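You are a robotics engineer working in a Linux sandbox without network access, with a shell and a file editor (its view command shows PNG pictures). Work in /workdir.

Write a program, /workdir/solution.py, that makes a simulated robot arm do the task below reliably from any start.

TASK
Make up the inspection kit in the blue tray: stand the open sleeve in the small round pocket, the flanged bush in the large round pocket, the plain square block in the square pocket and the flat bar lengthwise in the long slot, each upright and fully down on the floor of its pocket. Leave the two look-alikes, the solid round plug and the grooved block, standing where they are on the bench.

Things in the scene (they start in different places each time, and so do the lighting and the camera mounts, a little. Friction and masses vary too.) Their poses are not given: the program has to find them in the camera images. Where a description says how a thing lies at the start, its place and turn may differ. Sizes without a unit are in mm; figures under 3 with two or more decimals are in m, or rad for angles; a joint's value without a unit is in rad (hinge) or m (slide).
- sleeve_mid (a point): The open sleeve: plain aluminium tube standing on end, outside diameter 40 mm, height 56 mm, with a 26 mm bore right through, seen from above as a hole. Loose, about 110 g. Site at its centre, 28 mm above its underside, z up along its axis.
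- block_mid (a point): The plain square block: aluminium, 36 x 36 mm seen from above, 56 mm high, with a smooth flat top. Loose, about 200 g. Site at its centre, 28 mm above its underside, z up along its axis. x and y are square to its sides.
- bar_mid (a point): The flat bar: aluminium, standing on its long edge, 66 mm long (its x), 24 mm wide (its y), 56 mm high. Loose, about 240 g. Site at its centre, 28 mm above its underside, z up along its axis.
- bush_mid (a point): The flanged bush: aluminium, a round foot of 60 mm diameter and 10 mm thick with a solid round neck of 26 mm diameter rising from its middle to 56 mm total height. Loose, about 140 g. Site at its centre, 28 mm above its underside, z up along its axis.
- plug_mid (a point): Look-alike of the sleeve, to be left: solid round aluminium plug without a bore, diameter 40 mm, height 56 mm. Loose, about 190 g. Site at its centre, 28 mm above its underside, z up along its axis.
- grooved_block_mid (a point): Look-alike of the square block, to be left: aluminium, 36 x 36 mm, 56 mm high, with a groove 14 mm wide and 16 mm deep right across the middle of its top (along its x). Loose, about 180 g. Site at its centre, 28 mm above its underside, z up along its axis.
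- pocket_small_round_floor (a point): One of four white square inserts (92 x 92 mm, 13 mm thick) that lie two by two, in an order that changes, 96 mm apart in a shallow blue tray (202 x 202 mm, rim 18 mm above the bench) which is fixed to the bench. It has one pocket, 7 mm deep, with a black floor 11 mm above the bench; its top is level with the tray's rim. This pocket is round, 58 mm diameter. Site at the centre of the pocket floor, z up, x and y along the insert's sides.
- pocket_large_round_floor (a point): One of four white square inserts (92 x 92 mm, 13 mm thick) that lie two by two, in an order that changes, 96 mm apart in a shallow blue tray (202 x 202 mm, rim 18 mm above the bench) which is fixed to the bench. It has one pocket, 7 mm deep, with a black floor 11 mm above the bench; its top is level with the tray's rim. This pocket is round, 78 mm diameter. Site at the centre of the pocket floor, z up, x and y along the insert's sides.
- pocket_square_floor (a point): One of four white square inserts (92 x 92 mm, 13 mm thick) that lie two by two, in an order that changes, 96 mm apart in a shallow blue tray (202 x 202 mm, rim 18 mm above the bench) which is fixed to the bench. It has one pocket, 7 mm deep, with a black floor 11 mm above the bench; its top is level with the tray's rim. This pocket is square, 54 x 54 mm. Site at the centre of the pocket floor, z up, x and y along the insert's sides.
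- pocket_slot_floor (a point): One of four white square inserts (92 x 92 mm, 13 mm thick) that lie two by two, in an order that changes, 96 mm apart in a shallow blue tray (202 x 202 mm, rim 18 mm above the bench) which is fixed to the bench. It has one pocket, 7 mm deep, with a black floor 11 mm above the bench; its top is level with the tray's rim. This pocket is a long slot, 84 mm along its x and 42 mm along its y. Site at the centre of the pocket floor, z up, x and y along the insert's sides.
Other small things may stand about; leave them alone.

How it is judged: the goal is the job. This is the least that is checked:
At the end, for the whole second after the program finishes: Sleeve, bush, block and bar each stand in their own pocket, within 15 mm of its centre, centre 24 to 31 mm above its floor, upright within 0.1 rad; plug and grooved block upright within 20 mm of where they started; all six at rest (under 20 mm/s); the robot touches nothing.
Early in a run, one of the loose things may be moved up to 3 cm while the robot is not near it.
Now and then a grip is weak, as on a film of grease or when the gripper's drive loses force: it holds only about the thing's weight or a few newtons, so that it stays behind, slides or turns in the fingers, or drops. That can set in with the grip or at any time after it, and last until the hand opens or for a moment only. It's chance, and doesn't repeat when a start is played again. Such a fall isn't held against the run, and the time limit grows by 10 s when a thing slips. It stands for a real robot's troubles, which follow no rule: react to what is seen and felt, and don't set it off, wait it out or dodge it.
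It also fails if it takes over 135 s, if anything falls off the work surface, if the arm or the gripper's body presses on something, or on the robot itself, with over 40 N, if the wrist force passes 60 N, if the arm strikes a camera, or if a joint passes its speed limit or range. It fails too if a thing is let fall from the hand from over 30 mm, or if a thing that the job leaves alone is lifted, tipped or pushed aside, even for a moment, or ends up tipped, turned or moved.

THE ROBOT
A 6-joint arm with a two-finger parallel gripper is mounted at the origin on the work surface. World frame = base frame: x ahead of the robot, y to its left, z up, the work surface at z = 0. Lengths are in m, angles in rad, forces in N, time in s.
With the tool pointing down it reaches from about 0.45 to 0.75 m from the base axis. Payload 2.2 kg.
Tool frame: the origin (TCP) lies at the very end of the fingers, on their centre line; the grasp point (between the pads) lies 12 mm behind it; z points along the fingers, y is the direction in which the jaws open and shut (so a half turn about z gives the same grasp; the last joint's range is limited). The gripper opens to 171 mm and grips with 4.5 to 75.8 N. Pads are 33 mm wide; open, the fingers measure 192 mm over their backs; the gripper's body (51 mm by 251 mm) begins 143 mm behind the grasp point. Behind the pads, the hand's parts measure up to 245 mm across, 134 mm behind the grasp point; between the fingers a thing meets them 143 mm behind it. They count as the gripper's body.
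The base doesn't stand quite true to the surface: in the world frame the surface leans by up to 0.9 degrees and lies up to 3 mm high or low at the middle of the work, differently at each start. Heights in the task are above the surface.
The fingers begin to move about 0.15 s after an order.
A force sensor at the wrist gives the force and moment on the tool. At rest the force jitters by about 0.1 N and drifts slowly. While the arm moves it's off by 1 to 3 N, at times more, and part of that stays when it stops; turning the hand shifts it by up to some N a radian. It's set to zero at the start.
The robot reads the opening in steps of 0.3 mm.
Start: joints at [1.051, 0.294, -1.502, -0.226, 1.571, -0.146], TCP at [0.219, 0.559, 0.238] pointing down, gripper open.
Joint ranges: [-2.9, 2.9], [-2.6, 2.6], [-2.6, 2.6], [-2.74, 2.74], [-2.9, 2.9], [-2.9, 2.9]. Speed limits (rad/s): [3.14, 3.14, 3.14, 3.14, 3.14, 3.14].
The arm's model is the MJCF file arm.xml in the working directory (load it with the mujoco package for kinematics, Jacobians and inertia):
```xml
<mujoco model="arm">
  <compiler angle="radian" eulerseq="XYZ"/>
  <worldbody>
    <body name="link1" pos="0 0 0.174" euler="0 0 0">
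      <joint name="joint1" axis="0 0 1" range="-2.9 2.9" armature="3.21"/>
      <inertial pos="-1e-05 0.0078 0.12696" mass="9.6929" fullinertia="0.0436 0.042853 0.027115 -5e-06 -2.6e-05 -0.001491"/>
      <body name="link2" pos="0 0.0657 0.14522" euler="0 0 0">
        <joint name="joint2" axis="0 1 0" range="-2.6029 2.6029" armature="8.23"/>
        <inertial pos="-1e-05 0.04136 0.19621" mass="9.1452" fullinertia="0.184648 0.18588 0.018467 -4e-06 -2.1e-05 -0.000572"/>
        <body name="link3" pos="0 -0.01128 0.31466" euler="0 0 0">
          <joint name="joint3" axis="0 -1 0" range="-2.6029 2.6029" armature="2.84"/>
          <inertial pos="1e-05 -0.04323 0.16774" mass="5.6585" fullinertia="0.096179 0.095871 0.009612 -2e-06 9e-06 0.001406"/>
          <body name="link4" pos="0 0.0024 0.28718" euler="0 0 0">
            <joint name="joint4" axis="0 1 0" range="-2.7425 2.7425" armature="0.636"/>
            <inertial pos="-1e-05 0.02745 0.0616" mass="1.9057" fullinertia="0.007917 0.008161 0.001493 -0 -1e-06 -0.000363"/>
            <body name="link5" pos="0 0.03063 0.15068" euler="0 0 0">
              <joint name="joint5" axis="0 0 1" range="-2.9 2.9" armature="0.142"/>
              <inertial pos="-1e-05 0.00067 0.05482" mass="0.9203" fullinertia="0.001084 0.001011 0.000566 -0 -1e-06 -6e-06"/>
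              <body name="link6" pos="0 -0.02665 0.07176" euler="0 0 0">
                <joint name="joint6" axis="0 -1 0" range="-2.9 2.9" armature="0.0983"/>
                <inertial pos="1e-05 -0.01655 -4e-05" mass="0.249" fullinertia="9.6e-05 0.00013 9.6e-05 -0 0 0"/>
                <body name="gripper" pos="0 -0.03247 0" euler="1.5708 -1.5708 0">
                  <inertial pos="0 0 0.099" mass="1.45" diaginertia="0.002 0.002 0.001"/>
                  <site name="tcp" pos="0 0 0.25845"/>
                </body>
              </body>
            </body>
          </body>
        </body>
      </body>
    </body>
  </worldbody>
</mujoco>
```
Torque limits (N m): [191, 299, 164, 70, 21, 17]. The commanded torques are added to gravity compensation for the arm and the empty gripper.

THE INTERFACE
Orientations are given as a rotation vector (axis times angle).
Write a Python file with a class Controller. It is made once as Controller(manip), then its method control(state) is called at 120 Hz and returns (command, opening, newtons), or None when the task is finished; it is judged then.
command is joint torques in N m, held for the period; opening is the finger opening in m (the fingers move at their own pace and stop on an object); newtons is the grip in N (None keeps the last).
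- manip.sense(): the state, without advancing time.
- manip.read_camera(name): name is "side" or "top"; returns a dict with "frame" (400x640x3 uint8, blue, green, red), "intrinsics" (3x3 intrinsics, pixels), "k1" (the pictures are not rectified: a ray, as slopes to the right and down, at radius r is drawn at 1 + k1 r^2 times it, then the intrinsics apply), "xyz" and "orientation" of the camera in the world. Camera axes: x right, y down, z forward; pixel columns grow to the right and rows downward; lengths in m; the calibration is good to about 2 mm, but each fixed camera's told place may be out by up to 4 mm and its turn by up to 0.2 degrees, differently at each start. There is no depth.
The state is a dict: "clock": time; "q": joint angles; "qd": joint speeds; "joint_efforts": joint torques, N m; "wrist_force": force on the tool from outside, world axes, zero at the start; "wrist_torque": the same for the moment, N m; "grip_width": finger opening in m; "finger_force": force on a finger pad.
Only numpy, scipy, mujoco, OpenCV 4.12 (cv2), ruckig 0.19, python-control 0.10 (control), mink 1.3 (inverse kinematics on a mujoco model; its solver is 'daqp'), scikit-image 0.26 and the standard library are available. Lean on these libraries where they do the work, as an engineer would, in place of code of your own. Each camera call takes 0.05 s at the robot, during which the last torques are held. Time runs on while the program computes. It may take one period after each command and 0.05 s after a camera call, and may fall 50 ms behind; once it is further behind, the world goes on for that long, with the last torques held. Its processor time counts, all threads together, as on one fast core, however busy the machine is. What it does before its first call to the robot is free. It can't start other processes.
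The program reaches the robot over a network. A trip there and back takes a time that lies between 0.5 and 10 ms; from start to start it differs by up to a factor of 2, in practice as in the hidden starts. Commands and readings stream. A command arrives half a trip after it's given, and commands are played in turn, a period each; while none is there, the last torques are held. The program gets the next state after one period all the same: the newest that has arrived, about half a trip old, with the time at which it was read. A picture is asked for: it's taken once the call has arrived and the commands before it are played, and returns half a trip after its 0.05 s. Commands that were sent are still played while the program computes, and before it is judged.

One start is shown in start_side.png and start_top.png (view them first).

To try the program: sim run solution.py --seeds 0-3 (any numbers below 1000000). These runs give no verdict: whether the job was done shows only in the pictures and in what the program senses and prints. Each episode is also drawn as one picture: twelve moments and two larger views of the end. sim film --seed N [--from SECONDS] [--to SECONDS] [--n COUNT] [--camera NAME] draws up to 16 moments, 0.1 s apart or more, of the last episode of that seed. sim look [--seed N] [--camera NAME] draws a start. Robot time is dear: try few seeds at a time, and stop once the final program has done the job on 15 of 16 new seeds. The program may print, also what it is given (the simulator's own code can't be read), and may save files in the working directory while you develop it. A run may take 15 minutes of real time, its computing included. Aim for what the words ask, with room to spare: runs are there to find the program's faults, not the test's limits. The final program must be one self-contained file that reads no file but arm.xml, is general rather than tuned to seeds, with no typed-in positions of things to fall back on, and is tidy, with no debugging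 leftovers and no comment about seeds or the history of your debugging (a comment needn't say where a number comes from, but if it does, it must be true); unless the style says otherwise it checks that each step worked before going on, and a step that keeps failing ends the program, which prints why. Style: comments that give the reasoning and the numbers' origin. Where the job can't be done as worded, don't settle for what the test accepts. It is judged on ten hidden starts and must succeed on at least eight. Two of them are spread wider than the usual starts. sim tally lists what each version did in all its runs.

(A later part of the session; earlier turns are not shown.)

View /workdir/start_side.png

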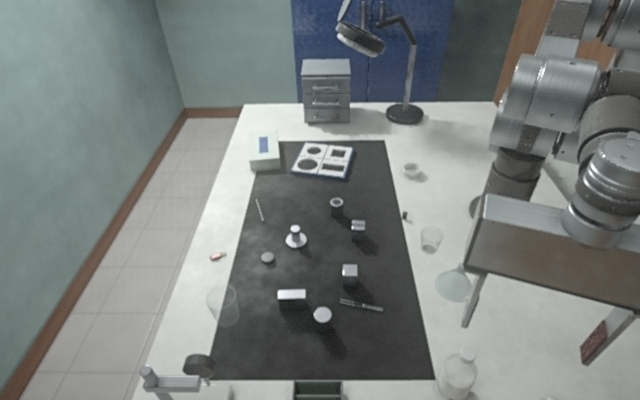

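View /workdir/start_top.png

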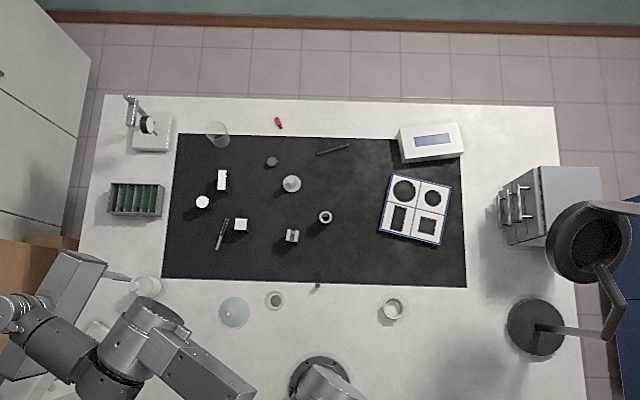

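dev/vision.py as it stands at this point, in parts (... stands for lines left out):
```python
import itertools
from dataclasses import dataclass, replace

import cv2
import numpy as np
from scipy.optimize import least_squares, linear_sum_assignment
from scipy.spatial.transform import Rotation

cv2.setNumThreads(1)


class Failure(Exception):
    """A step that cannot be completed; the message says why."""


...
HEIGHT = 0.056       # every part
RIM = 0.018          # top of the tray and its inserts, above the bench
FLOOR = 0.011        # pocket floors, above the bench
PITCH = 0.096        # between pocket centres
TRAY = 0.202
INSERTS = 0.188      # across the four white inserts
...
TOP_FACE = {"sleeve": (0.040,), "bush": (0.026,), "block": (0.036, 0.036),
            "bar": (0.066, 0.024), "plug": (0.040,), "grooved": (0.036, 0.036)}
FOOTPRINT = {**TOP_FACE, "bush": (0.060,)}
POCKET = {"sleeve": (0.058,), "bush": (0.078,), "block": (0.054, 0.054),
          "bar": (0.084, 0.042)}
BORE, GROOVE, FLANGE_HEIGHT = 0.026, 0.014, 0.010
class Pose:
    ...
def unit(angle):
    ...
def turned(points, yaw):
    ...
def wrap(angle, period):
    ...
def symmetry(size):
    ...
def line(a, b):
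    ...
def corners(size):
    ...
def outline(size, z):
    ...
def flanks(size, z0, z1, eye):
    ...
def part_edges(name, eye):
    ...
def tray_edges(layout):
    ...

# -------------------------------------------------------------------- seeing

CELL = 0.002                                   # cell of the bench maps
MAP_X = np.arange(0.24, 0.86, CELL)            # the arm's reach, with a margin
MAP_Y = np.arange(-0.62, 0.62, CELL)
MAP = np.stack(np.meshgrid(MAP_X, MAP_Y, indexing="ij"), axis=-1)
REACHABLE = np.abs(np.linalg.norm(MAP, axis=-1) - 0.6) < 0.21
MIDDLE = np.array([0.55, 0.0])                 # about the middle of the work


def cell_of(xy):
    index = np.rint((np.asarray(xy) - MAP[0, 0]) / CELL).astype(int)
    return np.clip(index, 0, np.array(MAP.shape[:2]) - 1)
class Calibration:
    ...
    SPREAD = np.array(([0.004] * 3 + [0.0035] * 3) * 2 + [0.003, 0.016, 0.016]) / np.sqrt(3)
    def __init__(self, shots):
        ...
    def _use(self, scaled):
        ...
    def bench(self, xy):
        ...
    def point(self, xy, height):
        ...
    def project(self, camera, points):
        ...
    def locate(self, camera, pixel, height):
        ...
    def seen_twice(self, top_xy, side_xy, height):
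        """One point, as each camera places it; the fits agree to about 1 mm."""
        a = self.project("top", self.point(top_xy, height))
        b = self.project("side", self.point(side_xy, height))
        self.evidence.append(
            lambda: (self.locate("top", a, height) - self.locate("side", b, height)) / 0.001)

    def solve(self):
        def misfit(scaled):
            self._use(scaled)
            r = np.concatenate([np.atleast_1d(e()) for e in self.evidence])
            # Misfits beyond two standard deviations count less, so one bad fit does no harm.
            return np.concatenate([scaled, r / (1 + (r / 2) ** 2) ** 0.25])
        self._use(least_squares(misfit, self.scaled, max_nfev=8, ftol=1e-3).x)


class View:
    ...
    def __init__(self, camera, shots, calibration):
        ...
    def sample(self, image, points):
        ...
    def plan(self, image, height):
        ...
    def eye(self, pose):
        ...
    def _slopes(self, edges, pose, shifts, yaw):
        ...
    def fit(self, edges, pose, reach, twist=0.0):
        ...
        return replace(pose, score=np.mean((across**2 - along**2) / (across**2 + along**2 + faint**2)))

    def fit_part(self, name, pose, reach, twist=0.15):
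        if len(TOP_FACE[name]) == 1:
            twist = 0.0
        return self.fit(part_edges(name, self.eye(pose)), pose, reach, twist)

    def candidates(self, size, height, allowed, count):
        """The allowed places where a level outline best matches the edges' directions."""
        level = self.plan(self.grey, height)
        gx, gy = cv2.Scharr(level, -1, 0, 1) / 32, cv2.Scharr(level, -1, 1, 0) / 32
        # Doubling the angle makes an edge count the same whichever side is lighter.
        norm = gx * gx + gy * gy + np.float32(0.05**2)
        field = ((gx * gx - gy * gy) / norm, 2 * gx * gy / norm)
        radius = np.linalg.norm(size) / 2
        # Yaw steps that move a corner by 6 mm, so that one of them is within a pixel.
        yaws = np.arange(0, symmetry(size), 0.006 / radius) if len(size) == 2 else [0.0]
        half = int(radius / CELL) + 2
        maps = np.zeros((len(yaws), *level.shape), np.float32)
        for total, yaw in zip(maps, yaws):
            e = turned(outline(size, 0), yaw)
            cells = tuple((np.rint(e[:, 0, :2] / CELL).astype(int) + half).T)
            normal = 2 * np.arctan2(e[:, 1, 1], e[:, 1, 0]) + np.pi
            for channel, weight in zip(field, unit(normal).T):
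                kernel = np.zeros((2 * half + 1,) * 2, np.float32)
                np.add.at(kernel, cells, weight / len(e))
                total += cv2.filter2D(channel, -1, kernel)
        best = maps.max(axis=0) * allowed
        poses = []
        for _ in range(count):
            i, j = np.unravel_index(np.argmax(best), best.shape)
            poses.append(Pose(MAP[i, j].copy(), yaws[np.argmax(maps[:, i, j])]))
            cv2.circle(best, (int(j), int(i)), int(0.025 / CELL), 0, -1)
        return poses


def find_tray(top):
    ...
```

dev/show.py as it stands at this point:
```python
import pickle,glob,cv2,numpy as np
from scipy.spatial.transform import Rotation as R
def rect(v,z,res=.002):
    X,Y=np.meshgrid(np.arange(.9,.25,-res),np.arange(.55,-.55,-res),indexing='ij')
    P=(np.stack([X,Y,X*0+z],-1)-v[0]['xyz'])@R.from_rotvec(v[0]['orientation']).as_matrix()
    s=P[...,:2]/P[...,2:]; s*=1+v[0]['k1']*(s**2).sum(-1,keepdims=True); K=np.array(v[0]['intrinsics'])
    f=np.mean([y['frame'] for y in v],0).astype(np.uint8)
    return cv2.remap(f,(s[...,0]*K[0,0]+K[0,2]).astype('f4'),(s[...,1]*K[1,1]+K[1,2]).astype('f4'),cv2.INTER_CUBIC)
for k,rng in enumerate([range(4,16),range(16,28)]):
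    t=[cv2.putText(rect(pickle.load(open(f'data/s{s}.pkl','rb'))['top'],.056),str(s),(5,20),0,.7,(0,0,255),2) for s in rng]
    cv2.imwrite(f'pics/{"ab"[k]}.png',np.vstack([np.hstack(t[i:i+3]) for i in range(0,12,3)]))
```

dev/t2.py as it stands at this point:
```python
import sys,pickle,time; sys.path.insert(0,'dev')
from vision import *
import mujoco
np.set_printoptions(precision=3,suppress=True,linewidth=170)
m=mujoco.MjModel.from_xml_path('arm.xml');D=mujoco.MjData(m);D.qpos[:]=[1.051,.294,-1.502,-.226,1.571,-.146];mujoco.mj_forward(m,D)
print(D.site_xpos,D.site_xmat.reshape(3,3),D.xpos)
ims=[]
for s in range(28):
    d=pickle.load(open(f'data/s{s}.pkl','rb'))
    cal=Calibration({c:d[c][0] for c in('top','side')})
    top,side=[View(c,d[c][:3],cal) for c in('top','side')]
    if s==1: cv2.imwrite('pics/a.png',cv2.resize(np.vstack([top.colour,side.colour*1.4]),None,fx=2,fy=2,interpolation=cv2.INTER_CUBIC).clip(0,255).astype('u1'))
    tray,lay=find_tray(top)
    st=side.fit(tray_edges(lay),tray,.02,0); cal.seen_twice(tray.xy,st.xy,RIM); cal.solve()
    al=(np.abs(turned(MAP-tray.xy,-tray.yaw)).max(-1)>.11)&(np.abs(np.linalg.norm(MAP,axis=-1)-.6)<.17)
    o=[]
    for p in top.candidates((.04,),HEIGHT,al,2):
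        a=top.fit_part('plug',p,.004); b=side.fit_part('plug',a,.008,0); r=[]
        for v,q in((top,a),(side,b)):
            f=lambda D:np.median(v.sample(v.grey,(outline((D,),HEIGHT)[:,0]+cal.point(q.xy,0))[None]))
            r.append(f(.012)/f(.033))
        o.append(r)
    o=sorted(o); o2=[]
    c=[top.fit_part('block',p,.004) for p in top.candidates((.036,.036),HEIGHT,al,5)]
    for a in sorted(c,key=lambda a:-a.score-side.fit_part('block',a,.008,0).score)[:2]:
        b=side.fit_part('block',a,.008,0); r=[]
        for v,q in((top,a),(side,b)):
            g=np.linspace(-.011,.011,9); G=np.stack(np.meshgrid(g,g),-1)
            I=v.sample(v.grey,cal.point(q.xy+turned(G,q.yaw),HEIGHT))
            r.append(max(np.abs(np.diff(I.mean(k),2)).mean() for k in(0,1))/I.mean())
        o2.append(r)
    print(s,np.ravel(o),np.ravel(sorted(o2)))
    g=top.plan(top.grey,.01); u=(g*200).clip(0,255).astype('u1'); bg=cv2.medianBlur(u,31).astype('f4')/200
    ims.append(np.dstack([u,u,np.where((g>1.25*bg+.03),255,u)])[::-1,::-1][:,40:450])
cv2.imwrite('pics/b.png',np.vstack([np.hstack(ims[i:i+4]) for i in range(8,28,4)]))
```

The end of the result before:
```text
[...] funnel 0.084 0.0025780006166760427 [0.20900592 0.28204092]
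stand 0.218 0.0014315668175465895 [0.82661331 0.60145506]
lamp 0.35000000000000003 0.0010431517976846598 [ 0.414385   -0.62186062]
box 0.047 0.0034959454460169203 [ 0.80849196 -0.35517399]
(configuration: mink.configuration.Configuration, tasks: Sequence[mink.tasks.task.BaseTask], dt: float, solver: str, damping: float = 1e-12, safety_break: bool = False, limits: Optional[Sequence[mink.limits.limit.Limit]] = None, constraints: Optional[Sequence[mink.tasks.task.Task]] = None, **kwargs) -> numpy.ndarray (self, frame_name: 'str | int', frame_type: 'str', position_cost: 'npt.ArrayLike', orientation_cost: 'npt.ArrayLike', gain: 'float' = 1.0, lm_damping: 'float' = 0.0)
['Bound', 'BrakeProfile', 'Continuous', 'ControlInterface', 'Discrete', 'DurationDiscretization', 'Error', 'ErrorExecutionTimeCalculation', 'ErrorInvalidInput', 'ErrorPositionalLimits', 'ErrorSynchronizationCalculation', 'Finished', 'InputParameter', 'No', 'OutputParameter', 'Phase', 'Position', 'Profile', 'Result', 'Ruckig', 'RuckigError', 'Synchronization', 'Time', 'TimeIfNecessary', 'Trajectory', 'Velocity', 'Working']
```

```bash
cd /workdir; python - <<'E'
v=open('dev/vision.py').read()
v=v[v.index("cv2.setNumThreads"):]
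head='''"""Make up the inspection kit: four aluminium parts into their pockets in the tray.

For each part the arm parks out of view, both cameras find the parts by fitting their
edges, and the part is gripped near its top, carried low round the other things and
lowered until the wrist feels the pocket's floor. The next look checks the result and,
as the hand knows where it let go, also improves the cameras' calibration.
"""
import os
from dataclasses import dataclass, replace

import cv2
import mink
import mujoco
import numpy as np
import ruckig
from scipy.interpolate import CubicSpline
from scipy.ndimage import gaussian_filter1d, maximum_filter1d
from scipy.optimize import least_squares, linear_sum_assignment
from skimage.graph import route_through_array

'''
v=v.replace('''    def solve(self):''','''    def felt(self, terms, value, spread):
        """The hand found sum(direction . xy) over terms (direction, xy seen from the top
        camera, height) to have a value."""
        seen = [(u, self.project("top", self.point(xy, h)), h) for u, xy, h in terms]
        self.evidence.append(
            lambda: (sum(u @ self.locate("top", pixel, h) for u, pixel, h in seen) - value) / spread)

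    def solve(self):''')
v=v.replace("MAP, axis=-1) - 0.6) < 0.21","MAP, axis=-1) - 0.58) < 0.23")
v=v.replace('''    def candidates(self''','''    def marking(self, name, pose):
        """How well a top face agrees with a part's name: -1 to 1.

        A bore is far darker than the ring round it, and a groove shows as stripes; a
        plain top is even to within a few per cent.
        """
        def brightness(points):
            return self.sample(self.grey, self.cal.point(pose.xy + turned(points, pose.yaw), pose.base + HEIGHT))

        if name in ("sleeve", "plug"):
            middle, ring = (np.median(brightness(outline((d,), 0)[None, :, 0, :2])) for d in (0.012, 0.033))
            marked = (0.7 - middle / ring) / 0.2
        elif name in ("block", "grooved"):
            span = np.linspace(-0.011, 0.011, 9)
            face = brightness(np.stack(np.meshgrid(span, span), axis=-1))
            stripes = max(np.abs(np.diff(face.mean(axis), 2)).mean() for axis in (0, 1))
            marked = np.log(stripes / face.mean() / 0.045 + 1e-6)
        else:
            return 1.0
        return np.clip(marked, -1, 1) * (1 if name in ("sleeve", "grooved") else -1)

    def candidates(self''')
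rest='''

def footprint_mask(size, pose, grow=0.0):
    local = turned(MAP - pose.xy, -pose.yaw)
    if len(size) == 1:
        return np.hypot(local[..., 0], local[..., 1]) < size[0] / 2 + grow
    return (np.abs(local[..., 0]) < size[0] / 2 + grow) & (np.abs(local[..., 1]) < size[1] / 2 + grow)


def distance_to(mask):
    return cv2.distanceTransform((~mask).astype(np.uint8), cv2.DIST_L2, 5) * CELL


class Scene:
    """What the cameras know: the tray, the parts and the small things lying about."""
    SURE = 0.6  # least mean edge score: parts give 0.7 to 0.95, wrong shapes 0.6 or less

    def __init__(self, manip):
        self.manip = manip
        self.cal = None
        self.parts = {}     # loose on the bench
        self.seated = {}    # seen standing in their pockets

    def _view(self, camera, frames):
        return View(camera, [self.manip.read_camera(camera) for _ in range(frames)], self.cal)

    def photograph(self):
        """Take both pictures; the arm must be parked."""
        first = self.cal is None
        if first:
            self.cal = Calibration({c: self.manip.read_camera(c) for c in ("top", "side")})
        self.top, self.side = self._view("top", 3), self._view("side", 3)
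        if first:
            self.tray, self.layout = find_tray(self.top)
            if self.tray.score < self.SURE:
                raise Failure("the tray is not to be seen")
            self.tray_pixel = self.cal.project("top", self.cal.point(self.tray.xy, RIM))
            # The mounts' errors can put the two cameras 20 mm at odds this far off.
            from_side = self.side.fit(tray_edges(self.layout), self.tray, 0.022)
            self.cal.seen_twice(self.tray.xy, from_side.xy, RIM)
            self.recalibrate()
            self.survey()
            for name, pose in self.parts.items():
                from_side = self.side.fit_part(name, pose, 0.008, 0)
                self.cal.seen_twice(pose.xy, from_side.xy, HEIGHT)
            self.recalibrate()

    def recalibrate(self):
        """Solve the calibration, keeping the things where the top camera saw them."""
        things = [(self.tray, RIM)] + [(p, HEIGHT) for p in (*self.parts.values(), *self.seated.values())]
        pixels = [self.cal.project("top", self.cal.point(p.xy, p.base + h)) for p, h in things]
        self.cal.solve()
        for (pose, height), pixel in zip(things, pixels):
            pose.xy = self.cal.locate("top", pixel, pose.base + height)

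    def pocket(self, name):
        p = self.layout[name]
        return Pose(self.tray.xy + turned(p.xy, self.tray.yaw), self.tray.yaw + p.yaw, FLOOR)

    def _fit_both(self, name, pose, reach):
        """A part's pose from the top camera, scored by both."""
        pose = self.top.fit_part(name, pose, reach)
        return replace(pose, score=(pose.score + self.side.fit_part(name, pose, 0.006, 0).score) / 2)

    def survey(self):
        """Find the parts that are not in their pockets, each at a place of its own."""
        names = [n for n in TOP_FACE if n not in self.seated]
        on_tray = footprint_mask((TRAY, TRAY), self.tray, 0.005)
        level = self.top.plan(self.top.grey, 0)
        # The furniture has straight edges too, but stands on the white bench round the mat.
        dark = cv2.blur((level < 0.55).astype(np.float32), (61, 61))
        allowed = REACHABLE & ~on_tray
        sites, fits = [], {}
        for size in {FOOTPRINT[n] for n in names}:
            height = FLANGE_HEIGHT if size == FOOTPRINT["bush"] else HEIGHT
            for guess in self.top.candidates(size, height, allowed * np.minimum(1, 0.6 + dark), 4):
                site = next((i for i, s in enumerate(sites) if np.linalg.norm(s - guess.xy) < 0.03), len(sites))
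                if site == len(sites):
                    sites.append(guess.xy)
                for name in (n for n in names if FOOTPRINT[n] == size):
                    pose = self._fit_both(name, guess, 0.004)
                    merit = pose.score + 0.1 * self.top.marking(name, pose) + 0.4 * min(0.5, dark[tuple(cell_of(pose.xy))])
                    fits[name, site] = max(fits.get((name, site), (0, None)), (merit, pose), key=lambda f: f[0])
        merits = [[fits.get((n, i), (0,))[0] for i in range(len(sites))] for n in names]
        self.parts = {}
        for row, site in zip(*linear_sum_assignment(merits, maximize=True)):
            pose = fits.get((names[row], site), (0, None))[1]
            if pose is not None and pose.score > self.SURE - 0.1:
                self.parts[names[row]] = pose
        # Whatever else stands out lighter than the mat round it is some small thing.
        mat = cv2.medianBlur(np.clip(level * 200, 0, 255).astype(np.uint8), 31) / 200
        self.clutter = (level > 1.25 * mat + 0.03) & ~on_tray
        for name, pose in self.parts.items():
            for height in np.linspace(0, HEIGHT, 4):
                pixel = self.cal.project("top", self.cal.point(pose.xy, pose.base + height))
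                self.clutter &= ~footprint_mask(FOOTPRINT[name], replace(pose, xy=self.cal.locate("top", pixel, 0)), 0.006)

    def in_pocket(self, name, near):
        """The part's pose if it is seen standing in its pocket, else None."""
        pose = self._fit_both(name, near, 0.010)
        print("  in pocket", name, (pose.xy - near.xy).round(4), (pose.xy - self.pocket(name).xy).round(4), round(pose.score, 2))
        centred = np.abs(turned(pose.xy - self.pocket(name).xy, -self.tray.yaw)).max() < 0.011
        return pose if centred and pose.score > 0.5 else None

    def disturbed(self):
        """Has a part moved since the last survey? The side camera sees under the hand."""
        now = self._view("side", 2)
        for name, pose in self.parts.items():
            before = self.side.fit_part(name, pose, 0.006, 0)
            still = now.fit_part(name, before, 0.002, 0)
            after = now.fit_part(name, before, 0.036, 0)
            # A part that the hand hides fits badly everywhere; a moved one, well elsewhere.
            if np.linalg.norm(after.xy - before.xy) > 0.004 and after.score > max(0.7 * before.score, still.score):
                print("  moved", name, after.xy - before.xy, before.score, still.score, after.score)
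                return True
        return False

    def obstacles(self, besides):
        """Distance maps to the tall things (other parts) and the low ones (tray, clutter)."""
        tall = np.zeros(MAP.shape[:2], bool)
        low = self.clutter.copy()
        for name, pose in {**self.parts, **self.seated}.items():
            if name != besides:
                tall |= footprint_mask(TOP_FACE[name], pose)
                low |= footprint_mask(FOOTPRINT[name], pose)
        return distance_to(tall), distance_to(low), distance_to(footprint_mask((TRAY, TRAY), self.tray))


# ------------------------------------------------------------------ planning

PAD = (0.033, 0.0105)   # a finger's width and thickness (192 mm over the backs at 171 open)
GRIP_DEPTH = 0.021      # fingertips below a part's top: it hangs from above its centre of mass
# A part is carried a little more than the grip's depth above what is under it. One that
# slides then touches nothing while it is in the fingers, and has only a short way to fall.
CLEARANCE = GRIP_DEPTH + 0.004
RADII = (0.41, 0.78)    # of the tool's path: inside joint 3's range and short of full stretch


@dataclass
class Plan:
    name: str
    jaw: float          # direction in which the jaws shut, at the pick
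    width: float        # of the part between the jaws
    opening: float
    route: np.ndarray   # of the part's underside: rows of x, y, height above the bench
    turn: float         # of the hand, along the route
    risk: float


def wrist_angle(xy, jaw):
    """Joint 6 with the tool pointing down; the arm's plane passes 61 mm beside the base axis."""
    return np.arctan2(xy[1], xy[0]) - np.arcsin(0.061 / np.hypot(*xy)) - np.pi / 2 - jaw


def choose_grip(name, pose, tall):
    """The jaw direction, width and opening that keep the fingers clear of the neighbours."""
    size = TOP_FACE[name]
    if len(size) == 1:
        grips = [(jaw, size[0]) for jaw in np.arange(0, np.pi, np.pi / 12)]
    else:
        grips = [(pose.yaw, size[0]), (pose.yaw + np.pi / 2, size[1])]
    options = []
    for jaw, width in grips:
        for gap in (0.013, 0.009):  # each side of the part; the cameras are good to some 6 mm
            fingers = outline((width + 2 * (gap + PAD[1]), PAD[0]), 0)[:, 0, :2]
            room = tall[tuple(cell_of(pose.xy + turned(fingers, jaw)).T)].min()
            # Room comes first; then a wide gap, a narrow side, and jaws along x, where the
            # two cameras together are surest and the fingers hide least from the side one.
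            merit = min(room, 0.018) + 0.7 * gap - 0.2 * width + 0.002 * abs(np.cos(jaw))
            options.append((merit, room, jaw, width, width + 2 * gap))
    return max(options)[1:]


def choose_route(name, start, goal, tall, low, tray):
    """A route round the other things, rising over those it cannot avoid, and its risk."""
    part = np.linalg.norm(FOOTPRINT[name]) / 2
    hand = max(part, np.hypot(min(TOP_FACE[name]) / 2 + PAD[1], PAD[0] / 2))
    margin = 0.008  # for the cameras' and the servo's errors

    def nearness(distance, span):
        return np.clip(1 - distance / span, 0, 1)

    radius = np.linalg.norm(MAP, axis=-1)
    cost = (1 + 60 * (tall < hand + margin + 0.003) + 10 * nearness(tall - hand, 0.05) ** 2
            + 15 * nearness(low - part, 0.03) + 3 * nearness(tray - part, 0.02)
            + 200 * ((radius < RADII[0]) | (radius > RADII[1])))
    cells, total = route_through_array(cost[::2, ::2], cell_of(start.xy) // 2, cell_of(goal.xy) // 2)
    xy = MAP[::2, ::2][tuple(np.transpose(cells))]
    xy = gaussian_filter1d(np.vstack([[start.xy] * 10, xy, [goal.xy] * 10]), 2.5, axis=0, mode="nearest")
    xy = resampled(xy, 0.002)
    at = tuple(cell_of(xy).T)
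    under = np.where(tall[at] < hand + margin, HEIGHT + FLOOR, RIM * (np.minimum(low[at], tray[at]) < part + margin))
    # Widening each step before smoothing it makes the climb end before the obstacle.
    under = gaussian_filter1d(maximum_filter1d(under, 21, mode="nearest"), 5, mode="nearest")
    return np.c_[xy, under + CLEARANCE], total * 2 * CELL


def resampled(points, step):
    length = np.r_[0, np.cumsum(np.linalg.norm(np.diff(points[:, :3], axis=0), axis=1))]
    at = np.linspace(0, length[-1], int(length[-1] / step) + 2)
    return np.column_stack([np.interp(at, length, column) for column in points.T])


def make_plan(scene, name, goal):
    start = scene.parts[name]
    tall, low, tray = scene.obstacles(name)
    room, jaw, width, opening = choose_grip(name, start, tall)
    route, risk = choose_route(name, start, goal, tall, low, tray)
    # The least turn: an error of the cameras then cancels between pick and place.
    period = symmetry(TOP_FACE[name])
    turn = wrap(goal.yaw - start.yaw, period) if period else 0.0
    jaw = min(jaw + np.pi * np.arange(-3, 3),
              key=lambda j: max(abs(wrist_angle(start.xy, j)), abs(wrist_angle(goal.xy, j + turn))))
    return Plan(name, jaw, width, opening, route, turn, risk + 500 * max(0, 0.010 - room))


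# -------------------------------------------------------------------- moving

DT = 1 / 120


class Arm:
    """Torque servo and motions. The motions are generators that yield one command a period.

    A tool pose is (x, y, z, jaw direction), the tool pointing down.
    """
    # Natural frequencies (rad/s), low enough for some 20 ms of delay in the loop.
    OMEGA = np.array([18, 18, 18, 20, 22, 22.0])

    def __init__(self):
        self.model = mujoco.MjModel.from_xml_path(os.path.join(os.path.dirname(os.path.abspath(__file__)), "arm.xml"))
        self.data = mujoco.MjData(self.model)
        self.reference = mink.Configuration(self.model)
        self.task = mink.FrameTask("tcp", "site", position_cost=1.0, orientation_cost=0.3)
        self.limits = [mink.ConfigurationLimit(self.model)]
        self.state = None
        self.speed = np.zeros(6)
        self.integral = np.zeros(6)
        self.opening, self.newtons = 0.171, 40.0

    def update(self, state):
        self.data.qpos[:] = state["q"]
        mujoco.mj_forward(self.model, self.data)
        self.tcp = self.data.site_xpos[0].copy()
        if self.state is None:
            self.reference.update(np.array(state["q"]))
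            jaws = self.data.site_xmat[0].reshape(3, 3)[:, 1]
            self.pose = np.append(self.tcp, np.arctan2(jaws[1], jaws[0]))
            self.force = np.zeros(3)
        self.force = self.force + 0.4 * (state["wrist_force"] - self.force)
        self.state = state

    def command(self, pose):
        """Computed torque towards a tool pose, with an integral term for friction and load."""
        self.pose = np.array(pose)
        c, s = np.cos(pose[3]), np.sin(pose[3])
        turn = mink.SO3.from_matrix(np.array([[-s, c, 0], [c, s, 0], [0, 0, -1.0]]))
        self.task.set_target(mink.SE3.from_rotation_and_translation(turn, self.pose[:3]))
        q = self.reference.q
        step = mink.solve_ik(self.reference, [self.task], DT, "daqp", damping=1e-7, limits=self.limits)
        self.reference.integrate_inplace(step, DT)
        acceleration = np.clip((step - self.speed) / DT, -12, 12)
        error, speed_error = q - self.state["q"], self.speed - self.state["qd"]
        self.speed = step
        self.integral = np.clip(self.integral + 4 * error * DT, -0.03, 0.03)
        self.data.qvel[:] = step
        self.data.qacc[:] = acceleration + self.OMEGA**2 * (error + self.integral) + 1.7 * self.OMEGA * speed_error
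        torque = np.zeros(6)
        self.model.opt.gravity[:] = 0  # the robot adds its own gravity compensation
        mujoco.mj_comVel(self.model, self.data)
        mujoco.mj_rne(self.model, self.data, 1, torque)
        torque += self.model.dof_armature * self.data.qacc
        return torque, self.opening, self.newtons

    def hold(self, seconds):
        for _ in range(round(seconds / DT)):
            yield self.command(self.pose)

    def follow(self, poses, speed, guard=None):
        """Move along a path of poses. Returns False if the guard stopped it short."""
        poses = np.array(poses)
        # A radian of turn counts as 0.3 m, which keeps joint 6 well within its speed.
        steps = np.linalg.norm(np.diff(poses, axis=0) * [1, 1, 1, 0.3], axis=1)
        length = np.r_[0, np.cumsum(steps + 1e-9)]
        path = CubicSpline(length, poses)
        timing, now, out = ruckig.Ruckig(1, DT), ruckig.InputParameter(1), ruckig.OutputParameter(1)
        now.target_position = [length[-1]]
        now.max_velocity, now.max_acceleration, now.max_jerk = [speed], [0.4 + 2 * speed], [10.0]
        complete, result = True, ruckig.Result.Working
        while result == ruckig.Result.Working:
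            if complete and guard is not None and guard():
                complete = False
                now.control_interface = ruckig.ControlInterface.Velocity
                now.max_acceleration, now.max_jerk = [2.0], [200.0]
            result = timing.update(now, out)
            out.pass_to_input(now)
            yield self.command(path(min(out.new_position[0], length[-1])))
        return complete

    def go_to_height(self, z, speed, guard=None):
        return (yield from self.follow([self.pose, [*self.pose[:2], z, self.pose[3]]], speed, guard))

    def pushed(self, newtons):
        """A guard that trips when the wrist force has changed by so much."""
        before = self.force
        return lambda: np.linalg.norm(self.force - before) > newtons

    def swing(self, goal):
        """Free move about the base, climbing early or descending late, over everything."""
        def polar(p):
            return np.array([np.hypot(p[0], p[1]), np.arctan2(p[1], p[0]), p[2], p[3]])

        a, b = polar(self.pose), polar(goal)
        t = np.linspace(0, 1, 30)
        radius, bearing, _, jaw = (a + np.outer(t, b - a)).T
        z = a[2] + (b[2] - a[2]) * (t**3 if b[2] < a[2] else 1 - (1 - t) ** 3)
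        yield from self.follow(np.c_[unit(bearing) * radius[:, None], z, jaw], 0.5)

    def fingers(self, opening):
        """Order an opening and wait until the fingers have stopped."""
        self.opening = opening
        yield from self.hold(0.25)  # they start 0.15 s after the order
        for _ in range(30):
            before = self.state["grip_width"]
            yield from self.hold(0.1)
            if abs(self.state["grip_width"] - before) < 0.0007:
                break


# ------------------------------------------------------------------- the job

HOVER = 0.14            # fingertips above the bench: the side camera sees the parts under them
CONTACT = 6.0           # N: twice the wrist sensor's error while moving
ATTEMPTS = 4            # for each part


class Controller:
    def __init__(self, manip):
        self.arm = Arm()
        self.scene = Scene(manip)
        self.script = self.run()

    def control(self, state):
        self.arm.update(state)
        try:
            return next(self.script, None)
        except Failure as why:
            print(f"Stopped: {why}.")
            return None

    def report(self, text):
        print(f"{self.arm.state['clock']:5.1f} s: {text}")

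    def run(self):
        arm, scene = self.arm, self.scene
        self.park_pose = arm.pose.copy()
        yield from arm.hold(0.1)
        scene.photograph()
        attempts = dict.fromkeys(POCKET, 0)
        while len(scene.seated) < len(POCKET):
            plan = self.next_plan()
            attempts[plan.name] += 1
            if attempts[plan.name] > ATTEMPTS:
                raise Failure(f"the {plan.name} is not in its pocket after {ATTEMPTS} attempts")
            start, goal = scene.parts[plan.name], scene.pocket(plan.name)
            self.report(f"{plan.name} at {start.xy.round(3)} risk {plan.risk:.1f} top {plan.route[:,2].max():.3f}")
            held = yield from self.pick(plan)
            placed = held is not None and (yield from self.carry(plan)) and (yield from self.seat(plan, goal))
            let_go = arm.tcp
            yield from self.park()
            scene.photograph()
            if placed:
                self.check(plan, start, held, let_go)
            scene.survey()
        self.report("the kit is complete")

    def next_plan(self):
        scene = self.scene
        wanted = [n for n in POCKET if n not in scene.seated]
        missing = [n for n in wanted if n not in scene.parts]
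        if missing == wanted:
            raise Failure(f"cannot find the {' or the '.join(missing)}")
        plans = [make_plan(scene, n, scene.pocket(n)) for n in wanted if n in scene.parts]
        # Far pockets first, so that the parts in the near ones are not in the way later.
        middle = np.mean([p.xy for p in scene.parts.values()], axis=0)
        return min(plans, key=lambda p: p.risk - 15 * np.linalg.norm(scene.pocket(p.name).xy - middle))

    def park(self):
        arm = self.arm
        if arm.pose[2] < HOVER - 0.02:
            yield from arm.go_to_height(HOVER, 0.25)
        yield from arm.swing(self.park_pose)
        yield from arm.hold(0.25)

    def pick(self, plan):
        """Grip the part. Returns the tool's position at the grip, or None."""
        arm, scene = self.arm, self.scene
        part = scene.parts[plan.name]
        top = scene.cal.bench(part.xy) + part.base + HEIGHT
        yield from arm.hold(0.15)
        arm.opening = plan.opening
        yield from arm.swing([*part.xy, HOVER, plan.jaw])
        yield from arm.hold(0.2)
        if scene.disturbed():
            self.report("something has moved; looking again")
            return None
        yield from arm.go_to_height(top + 0.012, 0.2)
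        if not (yield from arm.go_to_height(top - GRIP_DEPTH, 0.03, arm.pushed(CONTACT))):
            self.report("the fingers met something on the way down")
            return None
        yield from arm.fingers(0.0)
        if abs(arm.state["grip_width"] - plan.width) > 0.004:
            self.report(f"gripped {arm.state['grip_width'] * 1000:.0f} mm, not the {plan.name}")
            yield from arm.fingers(plan.opening)
            return None
        return arm.tcp

    def dropped(self, plan):
        return self.arm.state["grip_width"] < plan.width - 0.005

    def carry(self, plan):
        arm = self.arm
        xy, heights = plan.route[:, :2], plan.route[:, 2]
        z = self.scene.cal.bench(xy) + heights + HEIGHT - GRIP_DEPTH
        t = np.linspace(0, 1, len(z))
        path = np.c_[xy, z, plan.jaw + plan.turn * t * t * (3 - 2 * t)]
        yield from arm.go_to_height(z[0], 0.08)
        yield from arm.hold(0.15)
        bump = arm.pushed(2 * CONTACT)
        if not self.dropped(plan) and (yield from arm.follow(path, 0.14, lambda: self.dropped(plan) or bump())):
            return True
        self.report(f"lost the {plan.name} on the way")
        return False

    def seat(self, plan, goal):
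        arm = self.arm
        floor = self.scene.cal.bench(goal.xy) + goal.base + HEIGHT - GRIP_DEPTH
        yield from arm.hold(0.1)
        free = yield from arm.go_to_height(floor - 0.007, 0.018, arm.pushed(CONTACT))
        self.report(f"touch {not free} at {(arm.tcp[2] - floor) * 1000:.1f} mm")
        yield from arm.follow([arm.pose, [*arm.pose[:2], arm.tcp[2], arm.pose[3]]], 0.02)
        yield from arm.fingers(plan.width + 0.022)
        return True

    def check(self, plan, start, held, let_go):
        scene = self.scene
        u0, u1 = unit(plan.jaw), unit(plan.jaw + plan.turn)
        v0, v1 = turned(u0, np.pi / 2), turned(u1, np.pi / 2)
        pose = scene.in_pocket(plan.name, replace(scene.pocket(plan.name), xy=let_go[:2]))
        if pose is None:
            return
        scene.seated[plan.name] = pose
        scene.cal.felt([(u1, pose.xy, FLOOR + HEIGHT)], u1 @ let_go[:2], 0.001)
        scene.cal.felt([(v1, pose.xy, FLOOR + HEIGHT), (-v0, start.xy, start.base + HEIGHT)], v1 @ let_go[:2] - v0 @ held[:2], 0.0015)
        scene.recalibrate()
'''
open('solution.py','w').write(head+v+rest)
E
cat > dev/mk.sh <<'E'
#!/bin/bash
# solution + logging wrapper
cat /workdir/solution.py /workdir/dev/logger.py $1 > /workdir/logged.py
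E
chmod +x dev/mk.sh; cat > dev/logger.py <<'E'

import pickle, hashlib, time as _t
_C = Controller
class _M:
    def __init__(s, m, log): s.m, s.log = m, log
    def read_camera(s, c):
        r = s.m.read_camera(c); s.log['shots'].append((len(s.log['st']), c, r)); return r
class Controller(_C):
    def __init__(s, m):
        s.log = {'shots': [], 'st': []}
        super().__init__(_M(m, s.log))
    def control(s, st):
        t = _t.process_time()
        try:
            r = super().control(st)
        except Exception:
            import traceback; print(traceback.format_exc()); r = None
        s.log['st'].append((st, s.arm.pose.copy(), s.arm.tcp.copy(), s.arm.reference.q.copy(), None if r is None else (r[0].copy(), r[1]), _t.process_time() - t))
        if r is None:
            h = hashlib.md5(np.array(s.log['shots'][0][2]['xyz']).tobytes()).hexdigest()[:6]
            pickle.dump(s.log, open(f'/workdir/data/r_{h}.pkl', 'wb')); print('log', h)
        return r
E
cat > dev/t4.py <<'E'
import sys,pickle,time; sys.path.insert(0,'.')
from solution import *
class M:
    def __init__(s,d): s.d=d; s.i=0
    def read_camera(s,c): s.i+=1; return s.d[c][s.i%3]
ims=[]
for s in range(28):
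    d=pickle.load(open(f'data/s{s}.pkl','rb')); t=time.process_time()
    C=Controller(M(d)); sc=C.scene; sc.photograph(); t1=time.process_time()
    print(s,' '.join('%s %.2f/%.1f'%(n,p.score,sc.top.marking(n,p)) for n,p in sc.parts.items()),'t %.2f'%(t1-t),end=' ')
    im=sc.top.plan(sc.top.colour,HEIGHT).clip(0,255).astype('u1'); im[sc.clutter]=(0,255,255)
    for n,p in sc.parts.items():
        col={'sleeve':(0,0,255),'bush':(0,255,0),'block':(255,80,0),'bar':(255,0,255)}.get(n,(0,0,0))
        cv2.circle(im,tuple(map(int,cell_of(p.xy)[::-1])),3,col,-1)
    for k in range(4):
        p=C.next_plan(); print(p.name[:2],'%.1f %.0f'%(p.risk,p.route[:,2].max()*1e3),end=' ')
        col={'sleeve':(0,0,255),'bush':(0,255,0),'block':(255,80,0),'bar':(255,0,255)}[p.name]
        for c,z in zip(cell_of(p.route[:,:2]),p.route[:,2]): cv2.circle(im,tuple(map(int,c[::-1])),int(z>.03)+2*int(z>.05),col,-1)
        sc.seated[p.name]=sc.pocket(p.name); del sc.parts[p.name]
    print('t %.2f'%(time.process_time()-t1))
    ims.append(im[::-1,::-1][30:290,50:500])
cv2.imwrite('pics/b.png',np.vstack([np.hstack(ims[i:i+4]) for i in range(0,28,4)]))
E
python dev/t4.py
```

View /workdir/pics/b.png

```text
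0 sleeve 0.95/1.0 bush 0.81/1.0 block 0.88/1.0 bar 0.87/1.0 plug 0.90/0.7 grooved 0.72/1.0 t 1.06 bu 1.0 43 bl 1.0 43 ba 0.5 43 sl 0.8 43 t 0.32
1 sleeve 0.87/1.0 bush 0.85/1.0 block 0.84/1.0 bar 0.88/1.0 plug 0.93/0.8 grooved 0.81/1.0 t 1.04 bu 1.0 43 sl 0.9 43 ba 0.8 43 bl 0.5 43 t 0.32
2 sleeve 0.80/1.0 bush 0.81/1.0 block 0.84/1.0 bar 0.86/1.0 plug 0.89/0.8 grooved 0.80/1.0 t 1.08 ba 1.4 43 bu 1.4 43 bl 0.7 43 sl 1.0 43 t 0.33
3 sleeve 0.93/1.0 bush 0.79/1.0 block 0.79/1.0 bar 0.83/1.0 plug 0.89/0.9 grooved 0.76/1.0 t 1.10 ba 0.8 43 bl 1.3 43 bu 0.6 43 sl 0.6 43 t 0.32
4 sleeve 0.91/1.0 bush 0.87/1.0 block 0.72/1.0 bar 0.87/1.0 grooved 0.68/1.0 t 1.10 bl 1.2 43 bu 1.6 43 sl 0.7 43 ba 1.0 43 t 0.32
5 sleeve 0.89/1.0 bush 0.84/1.0 block 0.79/1.0 bar 0.82/1.0 plug 0.94/0.8 grooved 0.77/1.0 t 1.13 sl 0.6 43 ba 1.1 43 bl 0.4 43 bu 0.8 43 t 0.36
6 sleeve 0.92/1.0 bush 0.84/1.0 block 0.82/1.0 bar 0.85/1.0 plug 0.93/0.8 grooved 0.75/1.0 t 1.14 bu 0.9 43 bl 0.9 43 sl 0.6 43 ba 1.1 43 t 0.37
7 sleeve 0.93/1.0 bush 0.84/1.0 block 0.80/1.0 bar 0.92/1.0 plug 0.99/0.8 grooved 0.67/0.8 t 1.13 sl 0.8 43 bl 0.6 43 ba 2.5 43 bu 0.7 43 t 0.34
8 sleeve 0.95/1.0 bush 0.89/1.0 block 0.90/1.0 bar 0.82/1.0 plug 0.93/0.9 grooved 0.75/1.0 t 1.07 ba 1.3 43 bl 1.3 43 bu 0.7 43 sl 0.8 43 t 0.32
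9 sleeve 0.90/1.0 bush 0.88/1.0 block 0.80/1.0 bar 0.88/1.0 plug 0.89/0.8 grooved 0.76/1.0 t 1.07 bu 1.0 43 sl 1.0 43 bl 0.5 43 ba 0.7 43 t 0.33
10 sleeve 0.91/1.0 bush 0.86/1.0 block 0.80/1.0 bar 0.88/1.0 plug 0.83/0.9 grooved 0.76/0.9 t 1.12 ba 1.3 43 bl 0.9 43 sl 0.7 43 bu 0.9 43 t 0.35
11 sleeve 0.96/1.0 bush 0.86/1.0 block 0.79/0.8 bar 0.87/1.0 plug 0.91/0.7 grooved 0.75/1.0 t 1.07 sl 0.9 43 bu 1.7 43 bl 0.6 43 ba 1.2 43 t 0.34
12 sleeve 0.81/1.0 bush 0.88/1.0 block 0.75/1.0 bar 0.75/1.0 plug 0.89/0.7 grooved 0.59/1.0 t 1.07 sl 0.5 43 bl 1.4 43 bu 1.0 43 ba 1.4 43 t 0.31
13 sleeve 0.92/1.0 bush 0.74/1.0 block 0.82/1.0 bar 0.84/1.0 plug 0.83/0.9 grooved 0.70/1.0 t 1.04 bu 0.6 43 ba 0.8 43 bl 1.2 43 sl 0.8 43 t 0.32
14 sleeve 0.90/1.0 bush 0.88/1.0 block 0.83/1.0 bar 0.84/1.0 plug 0.90/0.9 grooved 0.83/1.0 t 1.04 bl 1.2 43 ba 2.1 43 bu 1.1 43 sl 0.5 43 t 0.30
15 sleeve 0.92/1.0 bush 0.90/1.0 block 0.81/1.0 bar 0.82/1.0 plug 0.89/0.8 grooved 0.77/1.0 t 1.03 sl 0.5 43 bl 1.0 43 ba 0.5 43 bu 0.8 43 t 0.31
16 sleeve 0.94/1.0 bush 0.89/1.0 block 0.83/1.0 bar 0.84/1.0 plug 0.90/0.8 grooved 0.69/1.0 t 1.04 ba 0.5 43 bl 1.3 43 sl 1.1 43 bu 0.8 43 t 0.32
17 sleeve 0.96/1.0 bush 0.79/1.0 block 0.91/1.0 bar 0.74/1.0 plug 0.94/0.9 grooved 0.82/1.0 t 1.03 bu 1.0 43 bl 1.3 43 sl 0.7 43 ba 1.2 43 t 0.31
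18 sleeve 0.86/1.0 bush 0.85/1.0 block 0.86/1.0 bar 0.75/1.0 plug 0.89/0.8 grooved 0.67/1.0 t 1.04 bl 0.9 43 sl 0.7 43 ba 2.0 43 bu 0.7 43 t 0.33
19 sleeve 0.87/1.0 bush 0.82/1.0 block 0.83/1.0 bar 0.89/1.0 plug 0.91/0.9 grooved 0.72/1.0 t 1.03 sl 0.8 43 bl 1.2 43 bu 0.6 43 ba 1.0 43 t 0.33
20 sleeve 0.94/1.0 bush 0.92/1.0 block 0.84/1.0 bar 0.82/1.0 plug 0.89/0.8 grooved 0.75/1.0 t 1.05 bl 1.3 43 bu 1.1 43 ba 0.7 43 sl 0.8 43 t 0.33
21 sleeve 0.98/1.0 bush 0.76/1.0 block 0.83/1.0 bar 0.85/1.0 plug 0.91/1.0 grooved 0.79/1.0 t 1.01 bl 0.9 43 bu 1.0 43 ba 0.7 43 sl 0.9 43 t 0.32
22 sleeve 0.96/1.0 bush 0.79/1.0 block 0.87/0.6 bar 0.83/1.0 plug 0.88/1.0 grooved 0.70/1.0 t 1.03 bl 1.4 43 sl 1.5 43 ba 0.6 43 bu 0.8 43 t 0.33
23 sleeve 0.93/1.0 bush 0.86/1.0 block 0.84/1.0 bar 0.84/1.0 plug 0.90/0.8 grooved 0.65/1.0 t 1.03 bu 0.9 43 sl 0.8 43 ba 2.7 43 bl 1.4 43 t 0.34
24 sleeve 0.94/1.0 bush 0.75/1.0 block 0.81/1.0 bar 0.88/1.0 plug 0.93/0.8 grooved 0.77/1.0 t 1.03 bl 0.8 43 ba 1.5 43 bu 0.8 43 sl 0.8 43 t 0.35
25 sleeve 0.91/1.0 bush 0.92/1.0 block 0.86/1.0 bar 0.86/1.0 plug 0.90/0.9 grooved 0.72/1.0 t 1.02 sl 1.0 43 ba 0.8 43 bl 0.5 43 bu 1.1 43 t 0.31
26 sleeve 0.93/1.0 bush 0.83/1.0 block 0.85/1.0 bar 0.83/1.0 plug 0.92/0.7 grooved 0.73/1.0 t 1.01 ba 1.5 43 sl 1.0 43 bu 0.6 43 bl 0.7 43 t 0.32
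27 sleeve 0.95/1.0 bush 0.86/1.0 block 0.83/1.0 bar 0.85/1.0 plug 0.88/0.8 grooved 0.58/1.0 t 1.00 bu 1.1 43 sl 0.8 43 ba 1.4 43 bl 0.9 43 t 0.33
```

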